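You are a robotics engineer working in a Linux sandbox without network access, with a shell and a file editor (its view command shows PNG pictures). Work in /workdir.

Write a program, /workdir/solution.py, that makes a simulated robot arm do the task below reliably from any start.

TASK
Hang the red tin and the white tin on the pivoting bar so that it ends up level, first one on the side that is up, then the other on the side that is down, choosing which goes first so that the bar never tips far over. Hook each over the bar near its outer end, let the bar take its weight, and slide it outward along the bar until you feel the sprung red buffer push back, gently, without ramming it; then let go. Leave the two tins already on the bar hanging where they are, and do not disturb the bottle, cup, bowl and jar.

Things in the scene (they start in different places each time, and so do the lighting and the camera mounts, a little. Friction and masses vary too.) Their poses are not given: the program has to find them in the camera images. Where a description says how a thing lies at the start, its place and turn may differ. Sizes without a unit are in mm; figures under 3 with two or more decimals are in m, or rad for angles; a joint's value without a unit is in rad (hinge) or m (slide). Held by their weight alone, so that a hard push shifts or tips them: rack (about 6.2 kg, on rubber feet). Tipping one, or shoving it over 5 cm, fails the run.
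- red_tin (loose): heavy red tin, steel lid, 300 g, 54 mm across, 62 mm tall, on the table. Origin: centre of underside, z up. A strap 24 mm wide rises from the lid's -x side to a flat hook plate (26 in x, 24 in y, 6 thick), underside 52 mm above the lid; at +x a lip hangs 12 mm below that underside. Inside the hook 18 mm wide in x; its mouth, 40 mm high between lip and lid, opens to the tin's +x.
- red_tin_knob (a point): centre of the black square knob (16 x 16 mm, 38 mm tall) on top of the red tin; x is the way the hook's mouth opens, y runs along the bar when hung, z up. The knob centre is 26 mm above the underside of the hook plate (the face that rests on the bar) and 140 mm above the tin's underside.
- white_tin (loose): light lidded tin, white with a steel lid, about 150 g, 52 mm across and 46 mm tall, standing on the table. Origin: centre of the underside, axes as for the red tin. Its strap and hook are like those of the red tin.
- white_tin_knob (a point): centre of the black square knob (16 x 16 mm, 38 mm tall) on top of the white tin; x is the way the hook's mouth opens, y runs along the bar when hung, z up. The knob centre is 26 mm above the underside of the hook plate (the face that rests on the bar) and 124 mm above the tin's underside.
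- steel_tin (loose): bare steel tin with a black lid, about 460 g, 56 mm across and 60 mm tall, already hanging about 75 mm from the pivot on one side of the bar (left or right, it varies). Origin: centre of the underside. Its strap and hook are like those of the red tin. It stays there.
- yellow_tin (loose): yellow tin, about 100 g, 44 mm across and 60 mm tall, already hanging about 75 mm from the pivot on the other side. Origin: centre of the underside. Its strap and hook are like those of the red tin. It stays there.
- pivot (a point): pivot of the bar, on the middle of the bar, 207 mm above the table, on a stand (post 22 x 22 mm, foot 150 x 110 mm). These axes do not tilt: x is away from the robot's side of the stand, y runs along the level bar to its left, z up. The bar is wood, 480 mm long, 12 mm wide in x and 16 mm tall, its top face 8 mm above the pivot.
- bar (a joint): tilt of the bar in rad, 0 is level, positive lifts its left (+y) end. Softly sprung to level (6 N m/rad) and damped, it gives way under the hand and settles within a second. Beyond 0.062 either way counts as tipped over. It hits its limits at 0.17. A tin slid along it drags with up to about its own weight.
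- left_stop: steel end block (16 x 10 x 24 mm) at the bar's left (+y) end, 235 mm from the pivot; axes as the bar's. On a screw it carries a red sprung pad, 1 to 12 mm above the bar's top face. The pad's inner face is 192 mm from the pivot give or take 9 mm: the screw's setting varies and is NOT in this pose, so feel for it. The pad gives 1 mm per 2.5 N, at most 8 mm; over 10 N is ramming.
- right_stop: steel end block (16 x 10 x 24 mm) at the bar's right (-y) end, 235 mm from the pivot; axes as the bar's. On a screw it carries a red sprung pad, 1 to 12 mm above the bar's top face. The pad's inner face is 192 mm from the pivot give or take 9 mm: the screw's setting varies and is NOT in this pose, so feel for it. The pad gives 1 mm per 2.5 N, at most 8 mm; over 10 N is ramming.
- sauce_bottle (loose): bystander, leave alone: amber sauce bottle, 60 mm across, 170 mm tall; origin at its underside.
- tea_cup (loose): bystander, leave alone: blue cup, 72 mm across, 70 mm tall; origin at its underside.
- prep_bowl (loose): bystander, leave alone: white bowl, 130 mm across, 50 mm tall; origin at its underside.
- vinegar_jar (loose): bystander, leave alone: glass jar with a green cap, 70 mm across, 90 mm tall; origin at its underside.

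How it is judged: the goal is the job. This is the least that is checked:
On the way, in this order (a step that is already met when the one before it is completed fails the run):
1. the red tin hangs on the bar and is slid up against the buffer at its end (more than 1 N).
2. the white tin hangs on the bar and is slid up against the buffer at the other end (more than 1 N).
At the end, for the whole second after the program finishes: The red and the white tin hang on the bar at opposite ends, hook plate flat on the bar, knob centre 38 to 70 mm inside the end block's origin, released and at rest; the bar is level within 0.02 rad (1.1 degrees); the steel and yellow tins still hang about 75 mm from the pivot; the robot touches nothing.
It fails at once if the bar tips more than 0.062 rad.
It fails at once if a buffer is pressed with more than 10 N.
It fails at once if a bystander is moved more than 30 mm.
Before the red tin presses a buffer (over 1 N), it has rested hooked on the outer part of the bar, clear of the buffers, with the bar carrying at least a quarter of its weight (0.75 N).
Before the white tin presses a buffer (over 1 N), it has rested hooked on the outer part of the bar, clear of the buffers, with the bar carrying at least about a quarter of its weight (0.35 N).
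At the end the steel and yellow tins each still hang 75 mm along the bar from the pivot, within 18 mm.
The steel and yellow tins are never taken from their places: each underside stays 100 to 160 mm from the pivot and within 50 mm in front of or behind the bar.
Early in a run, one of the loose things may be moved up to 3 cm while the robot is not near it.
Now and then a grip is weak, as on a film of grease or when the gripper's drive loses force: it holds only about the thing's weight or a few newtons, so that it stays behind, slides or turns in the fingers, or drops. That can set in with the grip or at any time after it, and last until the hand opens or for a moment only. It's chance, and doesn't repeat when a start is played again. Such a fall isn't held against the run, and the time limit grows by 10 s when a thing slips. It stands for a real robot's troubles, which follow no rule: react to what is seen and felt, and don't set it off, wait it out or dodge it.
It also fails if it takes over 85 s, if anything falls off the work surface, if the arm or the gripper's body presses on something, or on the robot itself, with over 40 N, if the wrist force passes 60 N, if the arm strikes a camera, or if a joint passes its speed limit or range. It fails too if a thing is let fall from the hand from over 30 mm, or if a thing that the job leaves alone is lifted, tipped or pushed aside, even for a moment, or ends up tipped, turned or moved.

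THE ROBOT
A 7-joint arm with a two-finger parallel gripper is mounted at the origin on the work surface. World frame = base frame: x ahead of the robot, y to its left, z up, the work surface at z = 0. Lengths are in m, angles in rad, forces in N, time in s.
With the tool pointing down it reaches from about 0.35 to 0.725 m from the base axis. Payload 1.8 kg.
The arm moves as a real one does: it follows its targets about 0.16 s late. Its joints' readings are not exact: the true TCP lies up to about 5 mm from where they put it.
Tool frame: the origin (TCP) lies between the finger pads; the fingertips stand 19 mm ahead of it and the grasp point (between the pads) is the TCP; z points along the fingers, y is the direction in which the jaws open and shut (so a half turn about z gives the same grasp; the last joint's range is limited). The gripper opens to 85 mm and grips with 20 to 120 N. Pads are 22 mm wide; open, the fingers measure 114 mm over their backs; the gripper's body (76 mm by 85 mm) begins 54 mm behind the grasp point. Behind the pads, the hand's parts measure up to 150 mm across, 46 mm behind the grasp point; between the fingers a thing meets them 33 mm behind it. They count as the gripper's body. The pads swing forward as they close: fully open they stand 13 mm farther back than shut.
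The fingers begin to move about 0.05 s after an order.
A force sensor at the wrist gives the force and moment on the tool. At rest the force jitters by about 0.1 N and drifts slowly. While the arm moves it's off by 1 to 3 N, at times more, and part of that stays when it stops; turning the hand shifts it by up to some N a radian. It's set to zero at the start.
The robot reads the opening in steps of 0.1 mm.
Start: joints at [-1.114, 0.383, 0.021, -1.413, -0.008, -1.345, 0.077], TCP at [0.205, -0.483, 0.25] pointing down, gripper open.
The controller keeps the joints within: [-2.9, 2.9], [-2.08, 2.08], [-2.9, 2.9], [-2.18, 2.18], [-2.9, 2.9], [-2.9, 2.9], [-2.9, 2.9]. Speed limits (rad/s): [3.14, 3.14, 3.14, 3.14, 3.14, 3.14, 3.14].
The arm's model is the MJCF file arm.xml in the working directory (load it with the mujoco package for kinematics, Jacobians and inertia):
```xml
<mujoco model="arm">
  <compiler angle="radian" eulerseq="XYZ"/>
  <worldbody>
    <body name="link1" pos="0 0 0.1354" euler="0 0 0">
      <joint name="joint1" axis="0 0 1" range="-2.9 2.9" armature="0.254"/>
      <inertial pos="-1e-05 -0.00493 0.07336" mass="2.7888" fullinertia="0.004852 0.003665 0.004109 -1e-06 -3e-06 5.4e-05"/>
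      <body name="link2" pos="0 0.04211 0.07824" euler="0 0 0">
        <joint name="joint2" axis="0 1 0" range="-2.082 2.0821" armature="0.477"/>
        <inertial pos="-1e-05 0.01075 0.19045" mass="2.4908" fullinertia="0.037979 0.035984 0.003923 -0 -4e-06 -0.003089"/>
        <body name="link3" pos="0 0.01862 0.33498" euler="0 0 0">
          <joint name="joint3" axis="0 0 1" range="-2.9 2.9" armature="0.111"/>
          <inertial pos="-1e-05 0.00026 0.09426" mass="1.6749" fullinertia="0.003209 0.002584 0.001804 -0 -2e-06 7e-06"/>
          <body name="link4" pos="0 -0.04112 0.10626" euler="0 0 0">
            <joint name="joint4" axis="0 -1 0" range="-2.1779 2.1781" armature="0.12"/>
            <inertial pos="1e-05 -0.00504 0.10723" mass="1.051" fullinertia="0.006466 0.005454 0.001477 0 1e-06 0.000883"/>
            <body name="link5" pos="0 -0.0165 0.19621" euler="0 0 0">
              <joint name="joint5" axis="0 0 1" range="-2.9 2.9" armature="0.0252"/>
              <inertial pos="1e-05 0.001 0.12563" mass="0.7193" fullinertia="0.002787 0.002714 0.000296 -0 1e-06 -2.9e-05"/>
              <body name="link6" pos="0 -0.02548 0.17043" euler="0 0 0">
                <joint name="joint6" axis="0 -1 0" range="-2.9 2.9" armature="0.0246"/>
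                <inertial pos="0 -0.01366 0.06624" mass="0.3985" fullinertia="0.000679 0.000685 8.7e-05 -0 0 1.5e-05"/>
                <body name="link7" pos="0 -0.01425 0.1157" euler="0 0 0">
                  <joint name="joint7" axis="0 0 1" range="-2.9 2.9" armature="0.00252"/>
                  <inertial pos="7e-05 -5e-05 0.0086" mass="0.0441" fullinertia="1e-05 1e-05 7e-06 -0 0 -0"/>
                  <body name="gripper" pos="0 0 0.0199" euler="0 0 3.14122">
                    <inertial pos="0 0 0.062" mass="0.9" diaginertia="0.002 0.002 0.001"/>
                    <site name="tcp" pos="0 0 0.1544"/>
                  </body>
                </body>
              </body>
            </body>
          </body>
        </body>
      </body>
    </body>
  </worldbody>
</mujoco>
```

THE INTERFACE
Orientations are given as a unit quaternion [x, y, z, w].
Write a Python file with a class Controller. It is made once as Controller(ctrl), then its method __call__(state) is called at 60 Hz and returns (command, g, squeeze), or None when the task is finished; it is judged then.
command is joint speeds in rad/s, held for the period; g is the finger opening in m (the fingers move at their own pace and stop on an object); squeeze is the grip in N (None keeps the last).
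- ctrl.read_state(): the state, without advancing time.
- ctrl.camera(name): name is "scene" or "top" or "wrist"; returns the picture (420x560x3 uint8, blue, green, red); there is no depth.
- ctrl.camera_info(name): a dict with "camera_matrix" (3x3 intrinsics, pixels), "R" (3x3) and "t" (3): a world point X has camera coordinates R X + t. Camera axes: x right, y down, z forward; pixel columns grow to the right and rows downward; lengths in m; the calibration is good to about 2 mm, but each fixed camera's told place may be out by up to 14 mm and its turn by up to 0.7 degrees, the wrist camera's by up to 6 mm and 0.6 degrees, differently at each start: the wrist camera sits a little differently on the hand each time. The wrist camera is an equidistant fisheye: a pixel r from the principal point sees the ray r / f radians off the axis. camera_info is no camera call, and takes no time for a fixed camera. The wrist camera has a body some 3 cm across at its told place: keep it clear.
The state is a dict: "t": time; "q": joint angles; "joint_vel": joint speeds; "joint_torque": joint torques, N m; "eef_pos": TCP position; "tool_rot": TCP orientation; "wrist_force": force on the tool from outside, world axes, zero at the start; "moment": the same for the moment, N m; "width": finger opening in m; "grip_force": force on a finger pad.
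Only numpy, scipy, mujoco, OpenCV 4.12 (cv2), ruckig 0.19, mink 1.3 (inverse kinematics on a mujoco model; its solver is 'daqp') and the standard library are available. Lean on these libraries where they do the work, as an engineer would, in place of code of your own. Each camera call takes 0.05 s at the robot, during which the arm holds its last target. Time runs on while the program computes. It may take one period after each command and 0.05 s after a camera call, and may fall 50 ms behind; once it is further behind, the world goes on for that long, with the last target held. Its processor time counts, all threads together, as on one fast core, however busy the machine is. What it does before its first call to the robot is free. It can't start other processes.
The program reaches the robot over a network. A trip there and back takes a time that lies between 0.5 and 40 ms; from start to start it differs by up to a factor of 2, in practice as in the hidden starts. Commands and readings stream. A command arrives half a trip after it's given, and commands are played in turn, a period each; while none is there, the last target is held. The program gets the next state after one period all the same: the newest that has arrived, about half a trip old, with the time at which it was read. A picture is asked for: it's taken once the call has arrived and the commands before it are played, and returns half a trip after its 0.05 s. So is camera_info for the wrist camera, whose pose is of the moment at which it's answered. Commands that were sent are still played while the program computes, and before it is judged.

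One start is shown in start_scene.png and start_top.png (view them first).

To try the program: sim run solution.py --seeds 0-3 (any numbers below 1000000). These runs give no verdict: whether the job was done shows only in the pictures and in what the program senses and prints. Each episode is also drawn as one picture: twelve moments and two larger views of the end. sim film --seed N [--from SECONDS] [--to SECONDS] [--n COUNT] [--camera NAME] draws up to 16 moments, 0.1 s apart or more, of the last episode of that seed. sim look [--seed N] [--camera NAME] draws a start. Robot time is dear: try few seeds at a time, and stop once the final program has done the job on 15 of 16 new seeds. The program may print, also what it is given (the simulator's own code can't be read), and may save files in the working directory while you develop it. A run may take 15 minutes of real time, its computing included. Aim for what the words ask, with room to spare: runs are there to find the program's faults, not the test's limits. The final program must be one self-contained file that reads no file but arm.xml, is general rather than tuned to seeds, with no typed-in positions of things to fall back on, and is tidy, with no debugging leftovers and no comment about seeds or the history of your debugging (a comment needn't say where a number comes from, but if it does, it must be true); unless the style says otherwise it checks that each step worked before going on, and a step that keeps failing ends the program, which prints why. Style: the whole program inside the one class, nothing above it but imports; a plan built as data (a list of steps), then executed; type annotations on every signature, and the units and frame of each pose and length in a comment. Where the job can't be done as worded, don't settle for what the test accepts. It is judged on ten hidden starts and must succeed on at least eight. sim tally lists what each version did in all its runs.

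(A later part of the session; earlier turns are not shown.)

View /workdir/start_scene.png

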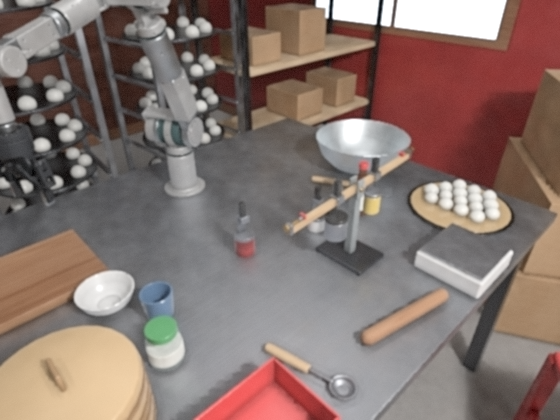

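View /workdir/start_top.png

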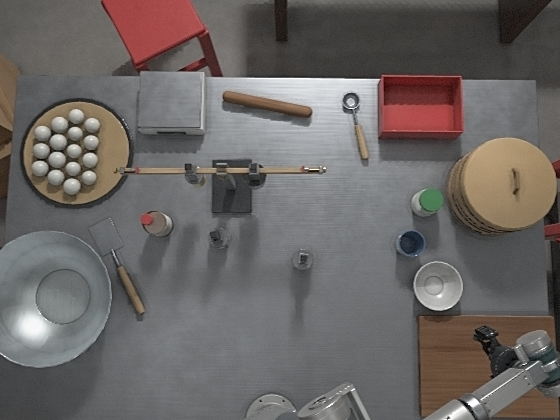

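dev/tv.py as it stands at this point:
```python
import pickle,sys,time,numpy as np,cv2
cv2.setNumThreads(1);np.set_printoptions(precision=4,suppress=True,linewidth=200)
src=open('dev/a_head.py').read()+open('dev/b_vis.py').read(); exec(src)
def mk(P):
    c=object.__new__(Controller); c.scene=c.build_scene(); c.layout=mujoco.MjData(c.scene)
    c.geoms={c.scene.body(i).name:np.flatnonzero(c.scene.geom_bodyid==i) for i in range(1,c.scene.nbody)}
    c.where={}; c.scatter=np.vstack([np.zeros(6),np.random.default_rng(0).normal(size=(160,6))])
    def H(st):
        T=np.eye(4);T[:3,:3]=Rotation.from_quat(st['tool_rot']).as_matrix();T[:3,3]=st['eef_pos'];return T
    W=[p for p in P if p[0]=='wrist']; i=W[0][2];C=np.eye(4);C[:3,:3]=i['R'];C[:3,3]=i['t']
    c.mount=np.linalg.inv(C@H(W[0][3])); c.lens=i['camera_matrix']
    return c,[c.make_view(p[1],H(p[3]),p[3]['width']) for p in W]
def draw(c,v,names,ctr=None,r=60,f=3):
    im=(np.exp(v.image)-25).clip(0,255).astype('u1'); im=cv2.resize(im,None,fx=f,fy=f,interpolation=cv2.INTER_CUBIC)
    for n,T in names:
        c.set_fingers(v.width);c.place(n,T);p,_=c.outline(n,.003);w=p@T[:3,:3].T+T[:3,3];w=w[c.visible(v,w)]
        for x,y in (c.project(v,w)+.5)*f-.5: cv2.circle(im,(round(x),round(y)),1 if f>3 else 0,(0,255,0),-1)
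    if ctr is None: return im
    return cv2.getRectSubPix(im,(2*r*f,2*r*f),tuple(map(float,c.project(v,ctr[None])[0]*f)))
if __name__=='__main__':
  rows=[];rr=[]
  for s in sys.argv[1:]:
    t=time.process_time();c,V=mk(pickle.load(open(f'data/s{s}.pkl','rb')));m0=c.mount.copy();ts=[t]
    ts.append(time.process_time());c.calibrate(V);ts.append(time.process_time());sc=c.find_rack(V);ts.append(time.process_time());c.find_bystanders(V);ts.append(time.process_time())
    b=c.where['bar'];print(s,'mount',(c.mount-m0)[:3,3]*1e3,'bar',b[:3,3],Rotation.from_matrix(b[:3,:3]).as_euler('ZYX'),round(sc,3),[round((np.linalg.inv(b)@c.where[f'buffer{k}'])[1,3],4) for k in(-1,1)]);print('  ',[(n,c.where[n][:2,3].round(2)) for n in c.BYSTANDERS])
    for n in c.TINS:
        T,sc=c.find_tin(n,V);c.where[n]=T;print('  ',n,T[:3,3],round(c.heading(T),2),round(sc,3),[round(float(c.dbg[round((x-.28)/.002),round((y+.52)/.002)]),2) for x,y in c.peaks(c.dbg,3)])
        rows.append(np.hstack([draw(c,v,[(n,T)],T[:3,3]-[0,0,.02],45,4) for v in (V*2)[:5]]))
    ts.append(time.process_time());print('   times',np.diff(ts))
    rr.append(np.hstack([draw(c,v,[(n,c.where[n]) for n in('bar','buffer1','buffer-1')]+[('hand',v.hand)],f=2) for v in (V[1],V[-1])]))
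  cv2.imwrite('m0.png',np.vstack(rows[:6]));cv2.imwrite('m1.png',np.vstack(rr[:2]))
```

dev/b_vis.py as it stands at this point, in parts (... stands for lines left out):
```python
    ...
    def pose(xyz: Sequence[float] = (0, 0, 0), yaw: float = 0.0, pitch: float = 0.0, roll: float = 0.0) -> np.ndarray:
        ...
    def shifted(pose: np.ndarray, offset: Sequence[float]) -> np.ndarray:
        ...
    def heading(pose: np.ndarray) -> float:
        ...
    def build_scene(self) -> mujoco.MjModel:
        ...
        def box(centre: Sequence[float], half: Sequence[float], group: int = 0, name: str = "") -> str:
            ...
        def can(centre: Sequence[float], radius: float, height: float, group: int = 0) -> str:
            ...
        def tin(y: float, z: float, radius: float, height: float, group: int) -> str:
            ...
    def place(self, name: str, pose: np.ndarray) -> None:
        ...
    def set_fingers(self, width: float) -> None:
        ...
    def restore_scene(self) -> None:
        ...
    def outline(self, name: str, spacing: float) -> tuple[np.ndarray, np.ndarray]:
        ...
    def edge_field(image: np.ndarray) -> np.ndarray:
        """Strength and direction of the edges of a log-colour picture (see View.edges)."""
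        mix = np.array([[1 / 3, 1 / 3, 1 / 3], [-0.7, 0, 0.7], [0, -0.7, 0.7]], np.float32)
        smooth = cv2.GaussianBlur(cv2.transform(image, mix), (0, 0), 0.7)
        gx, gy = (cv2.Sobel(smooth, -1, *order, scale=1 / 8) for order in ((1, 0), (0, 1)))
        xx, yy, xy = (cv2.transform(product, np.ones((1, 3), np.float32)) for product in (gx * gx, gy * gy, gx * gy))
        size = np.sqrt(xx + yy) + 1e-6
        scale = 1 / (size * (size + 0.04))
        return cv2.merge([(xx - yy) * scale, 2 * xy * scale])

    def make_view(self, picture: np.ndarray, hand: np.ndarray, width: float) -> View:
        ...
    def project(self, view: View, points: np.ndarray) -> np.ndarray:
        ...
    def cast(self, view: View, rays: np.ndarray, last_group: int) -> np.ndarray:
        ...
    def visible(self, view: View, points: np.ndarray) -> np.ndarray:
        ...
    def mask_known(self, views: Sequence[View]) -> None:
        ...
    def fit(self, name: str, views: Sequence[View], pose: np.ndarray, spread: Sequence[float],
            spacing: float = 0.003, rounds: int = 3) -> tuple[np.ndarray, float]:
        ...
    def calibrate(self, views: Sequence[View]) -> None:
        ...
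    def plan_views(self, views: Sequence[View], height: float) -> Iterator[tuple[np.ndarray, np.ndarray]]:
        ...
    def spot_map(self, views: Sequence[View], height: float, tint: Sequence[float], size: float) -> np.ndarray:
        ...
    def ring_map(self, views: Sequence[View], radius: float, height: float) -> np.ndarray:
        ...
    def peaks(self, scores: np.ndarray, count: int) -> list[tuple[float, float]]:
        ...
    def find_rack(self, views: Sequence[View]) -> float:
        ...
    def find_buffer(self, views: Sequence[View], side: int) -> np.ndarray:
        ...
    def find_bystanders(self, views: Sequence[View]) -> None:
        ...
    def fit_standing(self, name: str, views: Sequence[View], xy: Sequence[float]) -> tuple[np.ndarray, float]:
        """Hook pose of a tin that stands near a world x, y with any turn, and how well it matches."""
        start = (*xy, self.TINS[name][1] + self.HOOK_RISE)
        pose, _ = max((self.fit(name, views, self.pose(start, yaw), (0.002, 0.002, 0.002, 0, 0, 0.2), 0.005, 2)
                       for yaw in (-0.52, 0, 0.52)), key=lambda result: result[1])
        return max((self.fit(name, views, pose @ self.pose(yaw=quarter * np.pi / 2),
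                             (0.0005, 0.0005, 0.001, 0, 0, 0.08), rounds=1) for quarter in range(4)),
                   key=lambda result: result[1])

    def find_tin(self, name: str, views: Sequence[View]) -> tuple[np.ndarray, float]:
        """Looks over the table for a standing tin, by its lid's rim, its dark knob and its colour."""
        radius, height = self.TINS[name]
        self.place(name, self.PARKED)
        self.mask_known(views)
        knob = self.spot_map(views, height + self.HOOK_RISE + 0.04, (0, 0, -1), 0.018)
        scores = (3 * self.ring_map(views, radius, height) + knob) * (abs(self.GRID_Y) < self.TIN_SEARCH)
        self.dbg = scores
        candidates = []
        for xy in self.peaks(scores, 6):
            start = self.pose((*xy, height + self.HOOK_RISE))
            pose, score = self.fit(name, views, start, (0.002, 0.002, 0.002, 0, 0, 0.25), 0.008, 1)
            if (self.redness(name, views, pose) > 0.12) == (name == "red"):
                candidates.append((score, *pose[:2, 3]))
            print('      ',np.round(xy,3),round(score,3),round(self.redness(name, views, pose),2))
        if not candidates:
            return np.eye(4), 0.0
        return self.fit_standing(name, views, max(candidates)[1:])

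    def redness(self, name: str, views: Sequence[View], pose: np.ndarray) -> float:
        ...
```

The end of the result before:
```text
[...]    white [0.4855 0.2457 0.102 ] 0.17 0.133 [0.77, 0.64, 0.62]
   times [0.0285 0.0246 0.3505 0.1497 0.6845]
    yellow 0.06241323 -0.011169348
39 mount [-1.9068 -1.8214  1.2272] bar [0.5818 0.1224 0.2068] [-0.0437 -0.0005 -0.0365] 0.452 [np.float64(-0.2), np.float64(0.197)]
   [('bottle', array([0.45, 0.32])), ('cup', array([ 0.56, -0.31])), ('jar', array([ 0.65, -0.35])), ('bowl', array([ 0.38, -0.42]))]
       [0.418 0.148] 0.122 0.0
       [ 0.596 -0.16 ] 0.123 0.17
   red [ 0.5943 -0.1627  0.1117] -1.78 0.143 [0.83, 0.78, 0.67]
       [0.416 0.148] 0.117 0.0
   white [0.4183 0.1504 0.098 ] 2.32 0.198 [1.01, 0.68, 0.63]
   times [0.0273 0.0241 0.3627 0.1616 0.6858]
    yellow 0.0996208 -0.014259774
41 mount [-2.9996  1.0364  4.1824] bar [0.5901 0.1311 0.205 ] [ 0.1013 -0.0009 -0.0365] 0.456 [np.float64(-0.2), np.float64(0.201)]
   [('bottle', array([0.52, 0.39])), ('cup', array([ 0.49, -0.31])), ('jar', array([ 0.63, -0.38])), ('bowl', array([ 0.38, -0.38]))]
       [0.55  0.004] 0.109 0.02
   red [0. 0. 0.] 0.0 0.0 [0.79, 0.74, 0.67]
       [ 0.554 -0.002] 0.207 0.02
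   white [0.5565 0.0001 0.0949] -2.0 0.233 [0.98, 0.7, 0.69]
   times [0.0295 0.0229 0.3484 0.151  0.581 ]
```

```bash
cd /workdir; python - <<'E'
s=open('dev/b_vis.py').read()
def rep(a,b):
    global s
    assert s.count(a)==1,a
    s=s.replace(a,b)
rep("size + 0.04","size + 0.02")
rep('''        scores = (3 * self.ring_map(views, radius, height) + knob) * (abs(self.GRID_Y) < self.TIN_SEARCH)
''','''        scores = 3 * self.ring_map(views, radius, height) + knob
        if name == "red":
            scores += 2 * self.spot_map(views, 0.02, (0, -1, 1), 0.055)
        scores *= abs(self.GRID_Y) < self.TIN_SEARCH
''')
rep("(0.002, 0.002, 0.002, 0, 0, 0.25), 0.008, 1)","(0.003, 0.003, 0.002, 0, 0, 0.25), 0.008, 2)")
rep("self.peaks(scores, 6)","self.peaks(scores, 4)")
rep("> 0.12)","> 0.08)")
rep('''        return max((self.fit(name, views, pose @ self.pose(yaw=quarter * np.pi / 2),
                             (0.0005, 0.0005, 0.001, 0, 0, 0.08), rounds=1) for quarter in range(4)),
                   key=lambda result: result[1])''','''        r = [self.fit(name, views, pose @ self.pose(yaw=quarter * np.pi / 2),
                             (0.0005, 0.0005, 0.001, 0, 0, 0.08), rounds=1) for quarter in range(4)]
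        print('   q',[(round(self.heading(a),2),round(b,3)) for a,b in r])
        return max(r,key=lambda result: result[1])''')
open('dev/b_vis.py','w').write(s)
E
OMP_NUM_THREADS=1 python dev/tv.py 4 39 21 11 30 15 18 27 41 | awk '/^      /{ if ($(NF-1)<0.12) next } /bottle|yellow/{next} {print}'
```

View /workdir/m0.png

```text
4 mount [-0.519   0.5267 -3.7692] bar [0.5862 0.1169 0.2074] [-0.107  -0.0006  0.0439] 0.494 [np.float64(-0.196), np.float64(0.192)]
       [0.442 0.064] 0.177 0.21
       [ 0.598 -0.032] 0.177 0.02
   q [(0.21, 0.161), (1.7, 0.14), (-2.92, 0.158), (-1.33, 0.165)]
   red [0.445  0.072  0.1154] -1.33 0.165 [1.04, 0.66, 0.65]
       [ 0.596 -0.03 ] 0.259 0.02
   q [(0.28, 0.249), (1.93, 0.229), (-2.78, 0.214), (-1.24, 0.242)]
   white [ 0.6012 -0.0351  0.0972] 0.28 0.249 [1.18, 0.63, 0.61]
   times [0.0575 0.03   0.3768 0.2778 0.9409]
39 mount [-2.0621 -1.8173  1.2366] bar [0.581  0.1226 0.2077] [-0.0399 -0.0004 -0.0308] 0.509 [np.float64(-0.2), np.float64(0.196)]
       [ 0.596 -0.16 ] 0.163 0.17
       [0.418 0.148] 0.17 0.0
       [0.414 0.128] 0.141 -0.01
   q [(-0.24, 0.155), (1.37, 0.164), (2.92, 0.154), (-1.78, 0.168)]
   red [ 0.5938 -0.1625  0.1129] -1.78 0.168 [1.18, 0.97, 0.94]
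       [0.416 0.148] 0.135 -0.01
   q [(-0.81, 0.244), (0.79, 0.237), (2.33, 0.248), (-2.41, 0.241)]
   white [0.4182 0.1504 0.0975] 2.33 0.248 [1.15, 0.84, 0.67]
   times [0.0343 0.022  0.3492 0.1533 0.6878]
21 mount [-0.8686  0.5655  1.5898] bar [0.5877 0.0458 0.2076] [-0.1073 -0.0006 -0.0422] 0.551 [np.float64(-0.192), np.float64(0.192)]
       [ 0.47  -0.076] 0.313 0.19
   q [(-0.2, 0.294), (1.39, 0.29), (2.94, 0.277), (-1.75, 0.301)]
   red [ 0.4718 -0.077   0.1146] -1.75 0.301 [1.4, 1.04, 0.9]
       [0.49 0.25] 0.179 0.01
   q [(0.19, 0.168), (1.78, 0.162), (-2.98, 0.161), (-1.38, 0.166)]
   white [0.4859 0.2459 0.101 ] 0.19 0.168 [0.88, 0.79, 0.71]
   times [0.027  0.0221 0.3468 0.1532 0.6812]
11 mount [ 5.2113 -1.0856 -2.0832] bar [ 0.5017 -0.0792  0.2084] [-0.1262 -0.0001 -0.0421] 0.475 [np.float64(-0.193), np.float64(0.197)]
       [0.558 0.09 ] 0.304 0.21
       [ 0.392 -0.172] 0.185 0.0
       [ 0.53 -0.38] 0.149 -0.08
   q [(0.11, 0.291), (1.83, 0.269), (-3.03, 0.26), (-1.43, 0.246)]
   red [0.5577 0.0917 0.1148] 0.11 0.291 [1.81, 1.23, 0.83]
       [ 0.386 -0.18 ] 0.298 0.0
   q [(0.41, 0.271), (2.03, 0.255), (-2.7, 0.23), (-1.14, 0.232)]
   white [ 0.3897 -0.1818  0.1014] 0.41 0.271 [1.29, 0.81, 0.77]
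   times [0.0469 0.0199 0.4404 0.268  0.9628]
30 mount [ 3.3966 -0.1911 -0.8914] bar [ 0.5604 -0.0108  0.2091] [ 0.033   0.0001 -0.0357] 0.485 [np.float64(-0.195), np.float64(0.186)]
       [ 0.59  -0.146] 0.319 0.24
       [0.398 0.182] 0.145 0.01
   q [(0.38, 0.302), (1.98, 0.285), (-2.75, 0.271), (-1.19, 0.268)]
   red [ 0.5925 -0.1492  0.1132] 0.38 0.302 [1.57, 1.17, 1.15]
       [0.402 0.194] 0.28 0.02
   q [(0.13, 0.263), (1.68, 0.241), (-3.02, 0.259), (-1.45, 0.238)]
   white [0.4021 0.1949 0.0993] 0.13 0.263 [1.22, 0.66, 0.63]
   times [0.0554 0.026  0.4507 0.257  1.0091]
15 mount [-1.4331  5.9016  4.9382] bar [0.5337 0.0816 0.2067] [-0.1202  0.0001 -0.042 ] 0.457 [np.float64(-0.193), np.float64(0.187)]
       [ 0.44 -0.08] 0.318 0.19
       [ 0.442 -0.136] 0.157 0.01
   q [(-0.21, 0.288), (1.34, 0.282), (2.96, 0.286), (-1.81, 0.291)]
   red [ 0.4385 -0.0815  0.1115] -1.81 0.291 [1.62, 0.92, 0.91]
       [ 0.444 -0.142] 0.279 0.01
   q [(-0.2, 0.255), (1.41, 0.245), (2.99, 0.236), (-1.74, 0.236)]
   white [ 0.4423 -0.1455  0.0939] -0.2 0.255 [1.25, 0.68, 0.66]
   times [0.0478 0.0265 0.456  0.2626 1.025 ]
18 mount [ 2.7885 -0.0501  5.2125] bar [ 0.6629 -0.0401  0.2083] [-0.1127 -0.0008 -0.0382] 0.533 [np.float64(-0.193), np.float64(0.198)]
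       [0.534 0.078] 0.282 0.18
       [ 0.548 -0.114] 0.136 0.0
   q [(-0.04, 0.259), (1.57, 0.229), (3.12, 0.227), (-1.61, 0.237)]
   red [0.5345 0.0808 0.1122] -0.04 0.259 [1.44, 0.89, 0.86]
       [ 0.546 -0.122] 0.284 0.0
   q [(-0.5, 0.265), (1.07, 0.251), (2.63, 0.232), (-2.12, 0.239)]
   white [ 0.5524 -0.1241  0.0952] -0.5 0.265 [1.27, 0.67, 0.66]
   times [0.0528 0.0266 0.466  0.269  1.0664]
27 mount [ 0.3048 -2.5316 -1.3437] bar [ 0.5641 -0.0979  0.2102] [-0.0395 -0.0009  0.0368] 0.466 [np.float64(-0.188), np.float64(0.178)]
       [0.576 0.174] 0.244 0.24
       [0.49  0.028] 0.185 -0.01
   q [(0.43, 0.241), (2.08, 0.234), (-2.73, 0.211), (-1.23, 0.236)]
   red [0.5831 0.1743 0.1122] 0.43 0.241 [1.49, 0.72, 0.67]
       [0.492 0.028] 0.267 -0.01
   q [(0.12, 0.238), (1.72, 0.215), (-3.03, 0.226), (-1.5, 0.227)]
   white [0.4918 0.0309 0.0988] 0.12 0.238 [1.02, 0.8, 0.65]
   times [0.0468 0.0252 0.4537 0.2739 1.0544]
41 mount [-2.4621  0.7648  3.6681] bar [0.5906 0.1313 0.2051] [ 0.1053 -0.0007 -0.0348] 0.525 [np.float64(-0.199), np.float64(0.201)]
       [0.55  0.004] 0.195 0.02
   q [(-0.04, 0.086), (1.59, 0.036), (-3.0, 0.055), (-1.6, 0.026)]
   red [ 0.7479 -0.3536  0.1127] -0.04 0.086 [1.24, 1.05, 0.9]
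       [ 0.554 -0.002] 0.299 0.02
   q [(-0.44, 0.269), (1.25, 0.25), (2.74, 0.236), (-2.01, 0.275)]
   white [0.5569 0.0004 0.0961] -2.01 0.275 [1.08, 0.81, 0.76]
   times [0.0288 0.0249 0.3769 0.1645 0.6673]
```

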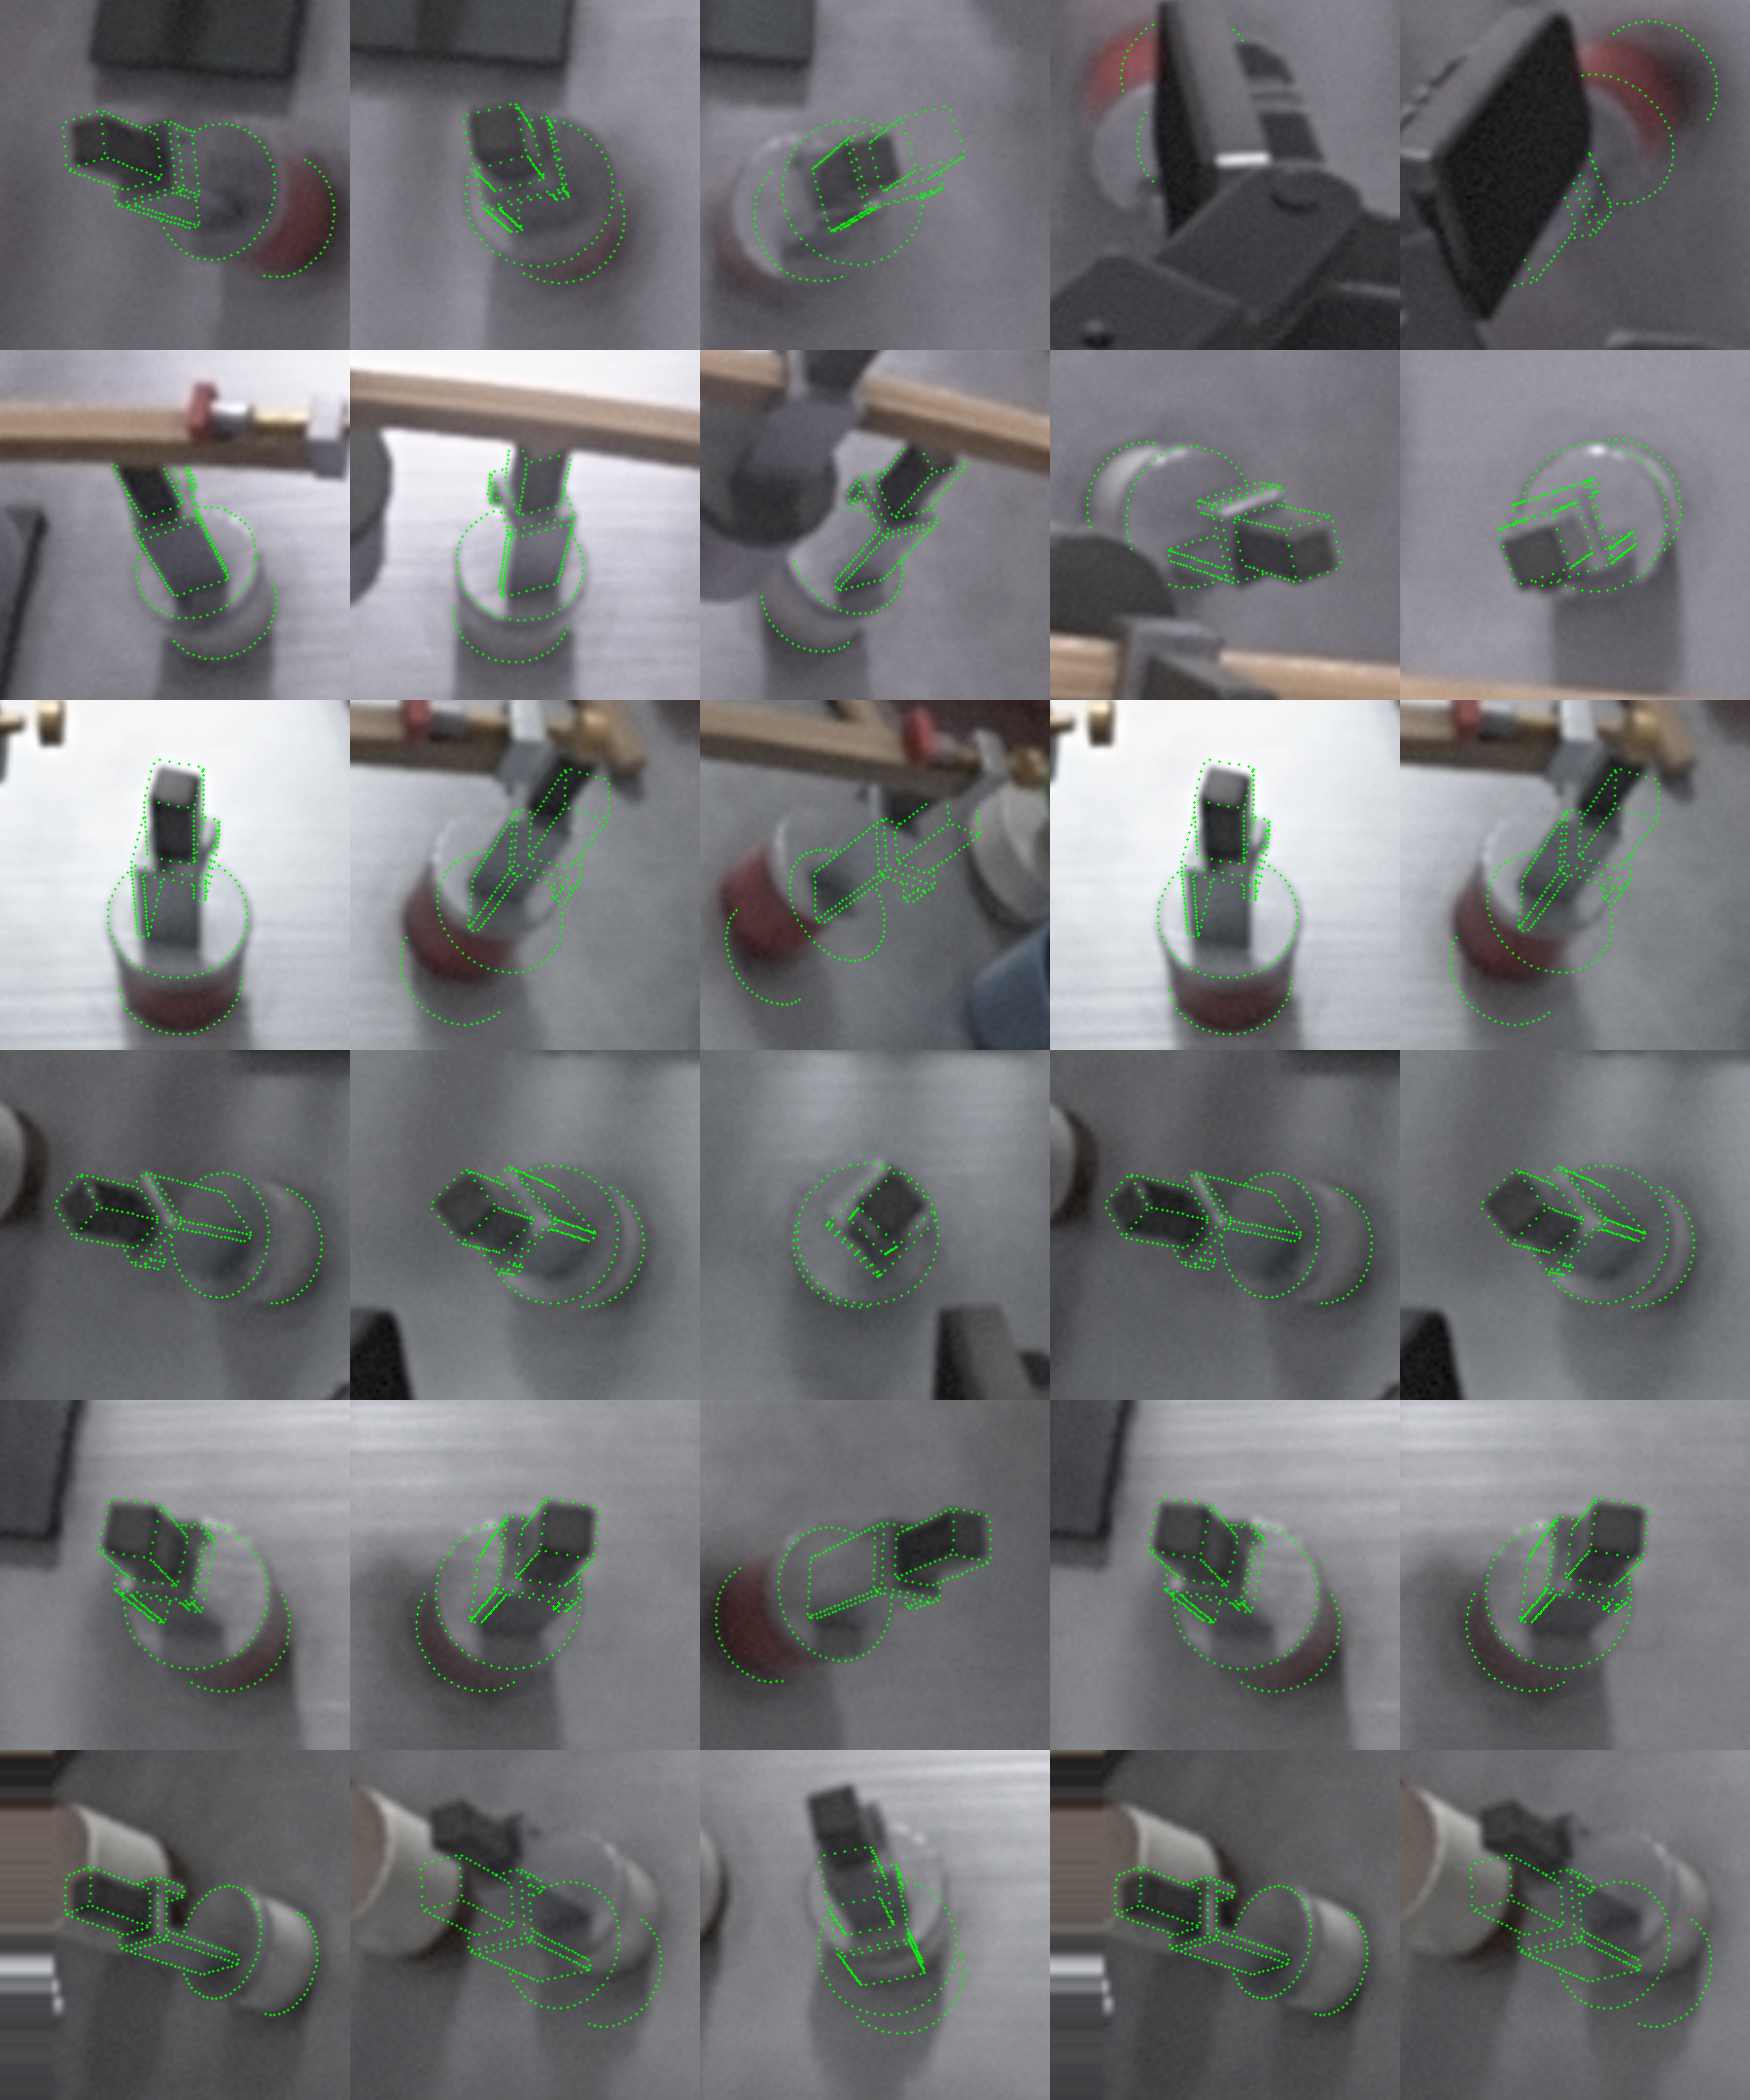

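```bash
cd /workdir; cat > dev/tq.py <<'E'
exec(open('dev/tv.py').read().split("if __name__")[0])
import io,contextlib
def ev(c,n,V,T,mode):
    c.place(n,T);tot=0;L=0
    segs=[((x,y,-.050),(x,y,-.002)) for x in(-.013,-.009) for y in(-.012,.012)]+[((x,-.011,-.052),(x,.011,-.052)) for x in(-.013,-.009)]
    if mode>0: segs+=[((x,-.011,-.012),(x,.011,-.012)) for x in(.013,.009)]+[((x,y,-.012),(x,y,0)) for x in(.013,.009) for y in(-.012,.012)]
    for v in V:
        g=cv2.GaussianBlur(v.image.mean(2),(0,0),.6)
        for a,b in segs:
            p=np.linspace(a,b,int(np.linalg.norm(np.subtract(a,b))/.001))@T[:3,:3].T+T[:3,3];px=c.project(v,p);vis=c.visible(v,p)
            d=px[-1]-px[0];l=np.linalg.norm(d)*vis.mean()
            if l<5: continue
            nrm=np.array([d[1],-d[0]])/np.linalg.norm(d)
            pr=cv2.remap(g,(px[vis,None]+np.arange(-4,5)[:,None]*.5*nrm).astype('f4'),None,1)
            G=np.median(pr[:,3:]-pr[:,:-3],axis=0)
            e=np.abs(G).max(); tot+=l*(e/(e+.03)-.35);L+=l
    return tot
R=[]
for s in (4,39,21,11,30,15,18,27,41):
    c,V=mk(pickle.load(open(f'data/s{s}.pkl','rb')))
    with contextlib.redirect_stdout(io.StringIO()): c.calibrate(V);c.find_rack(V);c.find_bystanders(V)
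    for n in c.TINS:
        W=V[{(4,'red'):2,(39,'red'):1,(21,'white'):1,(41,'red'):1}.get((s,n),0):]
        with contextlib.redirect_stdout(io.StringIO()): T,sc=c.find_tin(n,W)
        T=T@c.pose(yaw=-np.pi/2*round(c.heading(T)/(np.pi/2)));c.where[n]=T
        P=[c.fit(n,[v],T,(.001,.001,0,0,0,0),rounds=1)[0] for v in W]
        print(s,n,round(sc,2),round(c.heading(T),2),[[round(sum(ev(c,n,[v],p@c.pose(yaw=k*np.pi/2),m) for v,p in zip(W,P))) for k in range(4)] for m in (0,1)])
        c.place(n,T)
        if (s,n) in[(39,'white'),(15,'red'),(21,'red'),(30,'white'),(41,'white')]:
            ims=[draw(c,v,[],T[:3,3]-[0,0,.02],36,5) for v in (W*2)[:5]];R.append(np.hstack([np.clip((i.astype(float)-np.median(i))*2.5+128,0,255).astype('u1') for i in ims]))
cv2.imwrite('m0.png',np.vstack(R))
E
python dev/tq.py
```

View /workdir/m0.png

```text
4 red 0.25 0.22 [[30, 17, 0, 15], [30, 21, 8, 19]]
4 white 0.25 0.28 [[95, 60, 26, 56], [106, 62, 26, 63]]
39 red 0.28 -0.33 [[48, 13, 2, 39], [48, 18, -2, 39]]
39 white 0.25 0.76 [[28, 10, 0, 12], [28, 18, 1, 17]]
21 red 0.3 -0.18 [[60, 29, 8, 33], [60, 36, 7, 36]]
21 white 0.26 0.28 [[41, 41, 17, 17], [41, 41, 16, 26]]
11 red 0.29 0.11 [[92, 54, -8, 31], [100, 58, -8, 28]]
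11 white 0.27 0.41 [[51, 14, 6, 28], [66, 28, 10, 28]]
30 red 0.3 0.38 [[71, 23, 4, 46], [84, 38, 2, 48]]
30 white 0.26 0.13 [[45, 29, 18, 21], [56, 34, 25, 25]]
15 red 0.29 -0.24 [[72, 23, 12, 43], [72, 32, 15, 46]]
15 white 0.26 -0.19 [[60, 42, -2, 20], [58, 48, 8, 25]]
18 red 0.26 -0.04 [[80, 30, 13, 39], [85, 31, 11, 44]]
18 white 0.26 -0.5 [[103, 71, 30, 66], [111, 82, 33, 64]]
27 red 0.24 0.43 [[105, 70, 15, 65], [114, 80, 24, 76]]
27 white 0.24 0.12 [[73, 39, 5, 37], [77, 37, 10, 43]]
41 red 0.04 -0.32 [[11, 9, 0, 3], [11, 8, 2, 4]]
41 white 0.27 -0.44 [[81, 46, 20, 51], [81, 50, 25, 55]]
```

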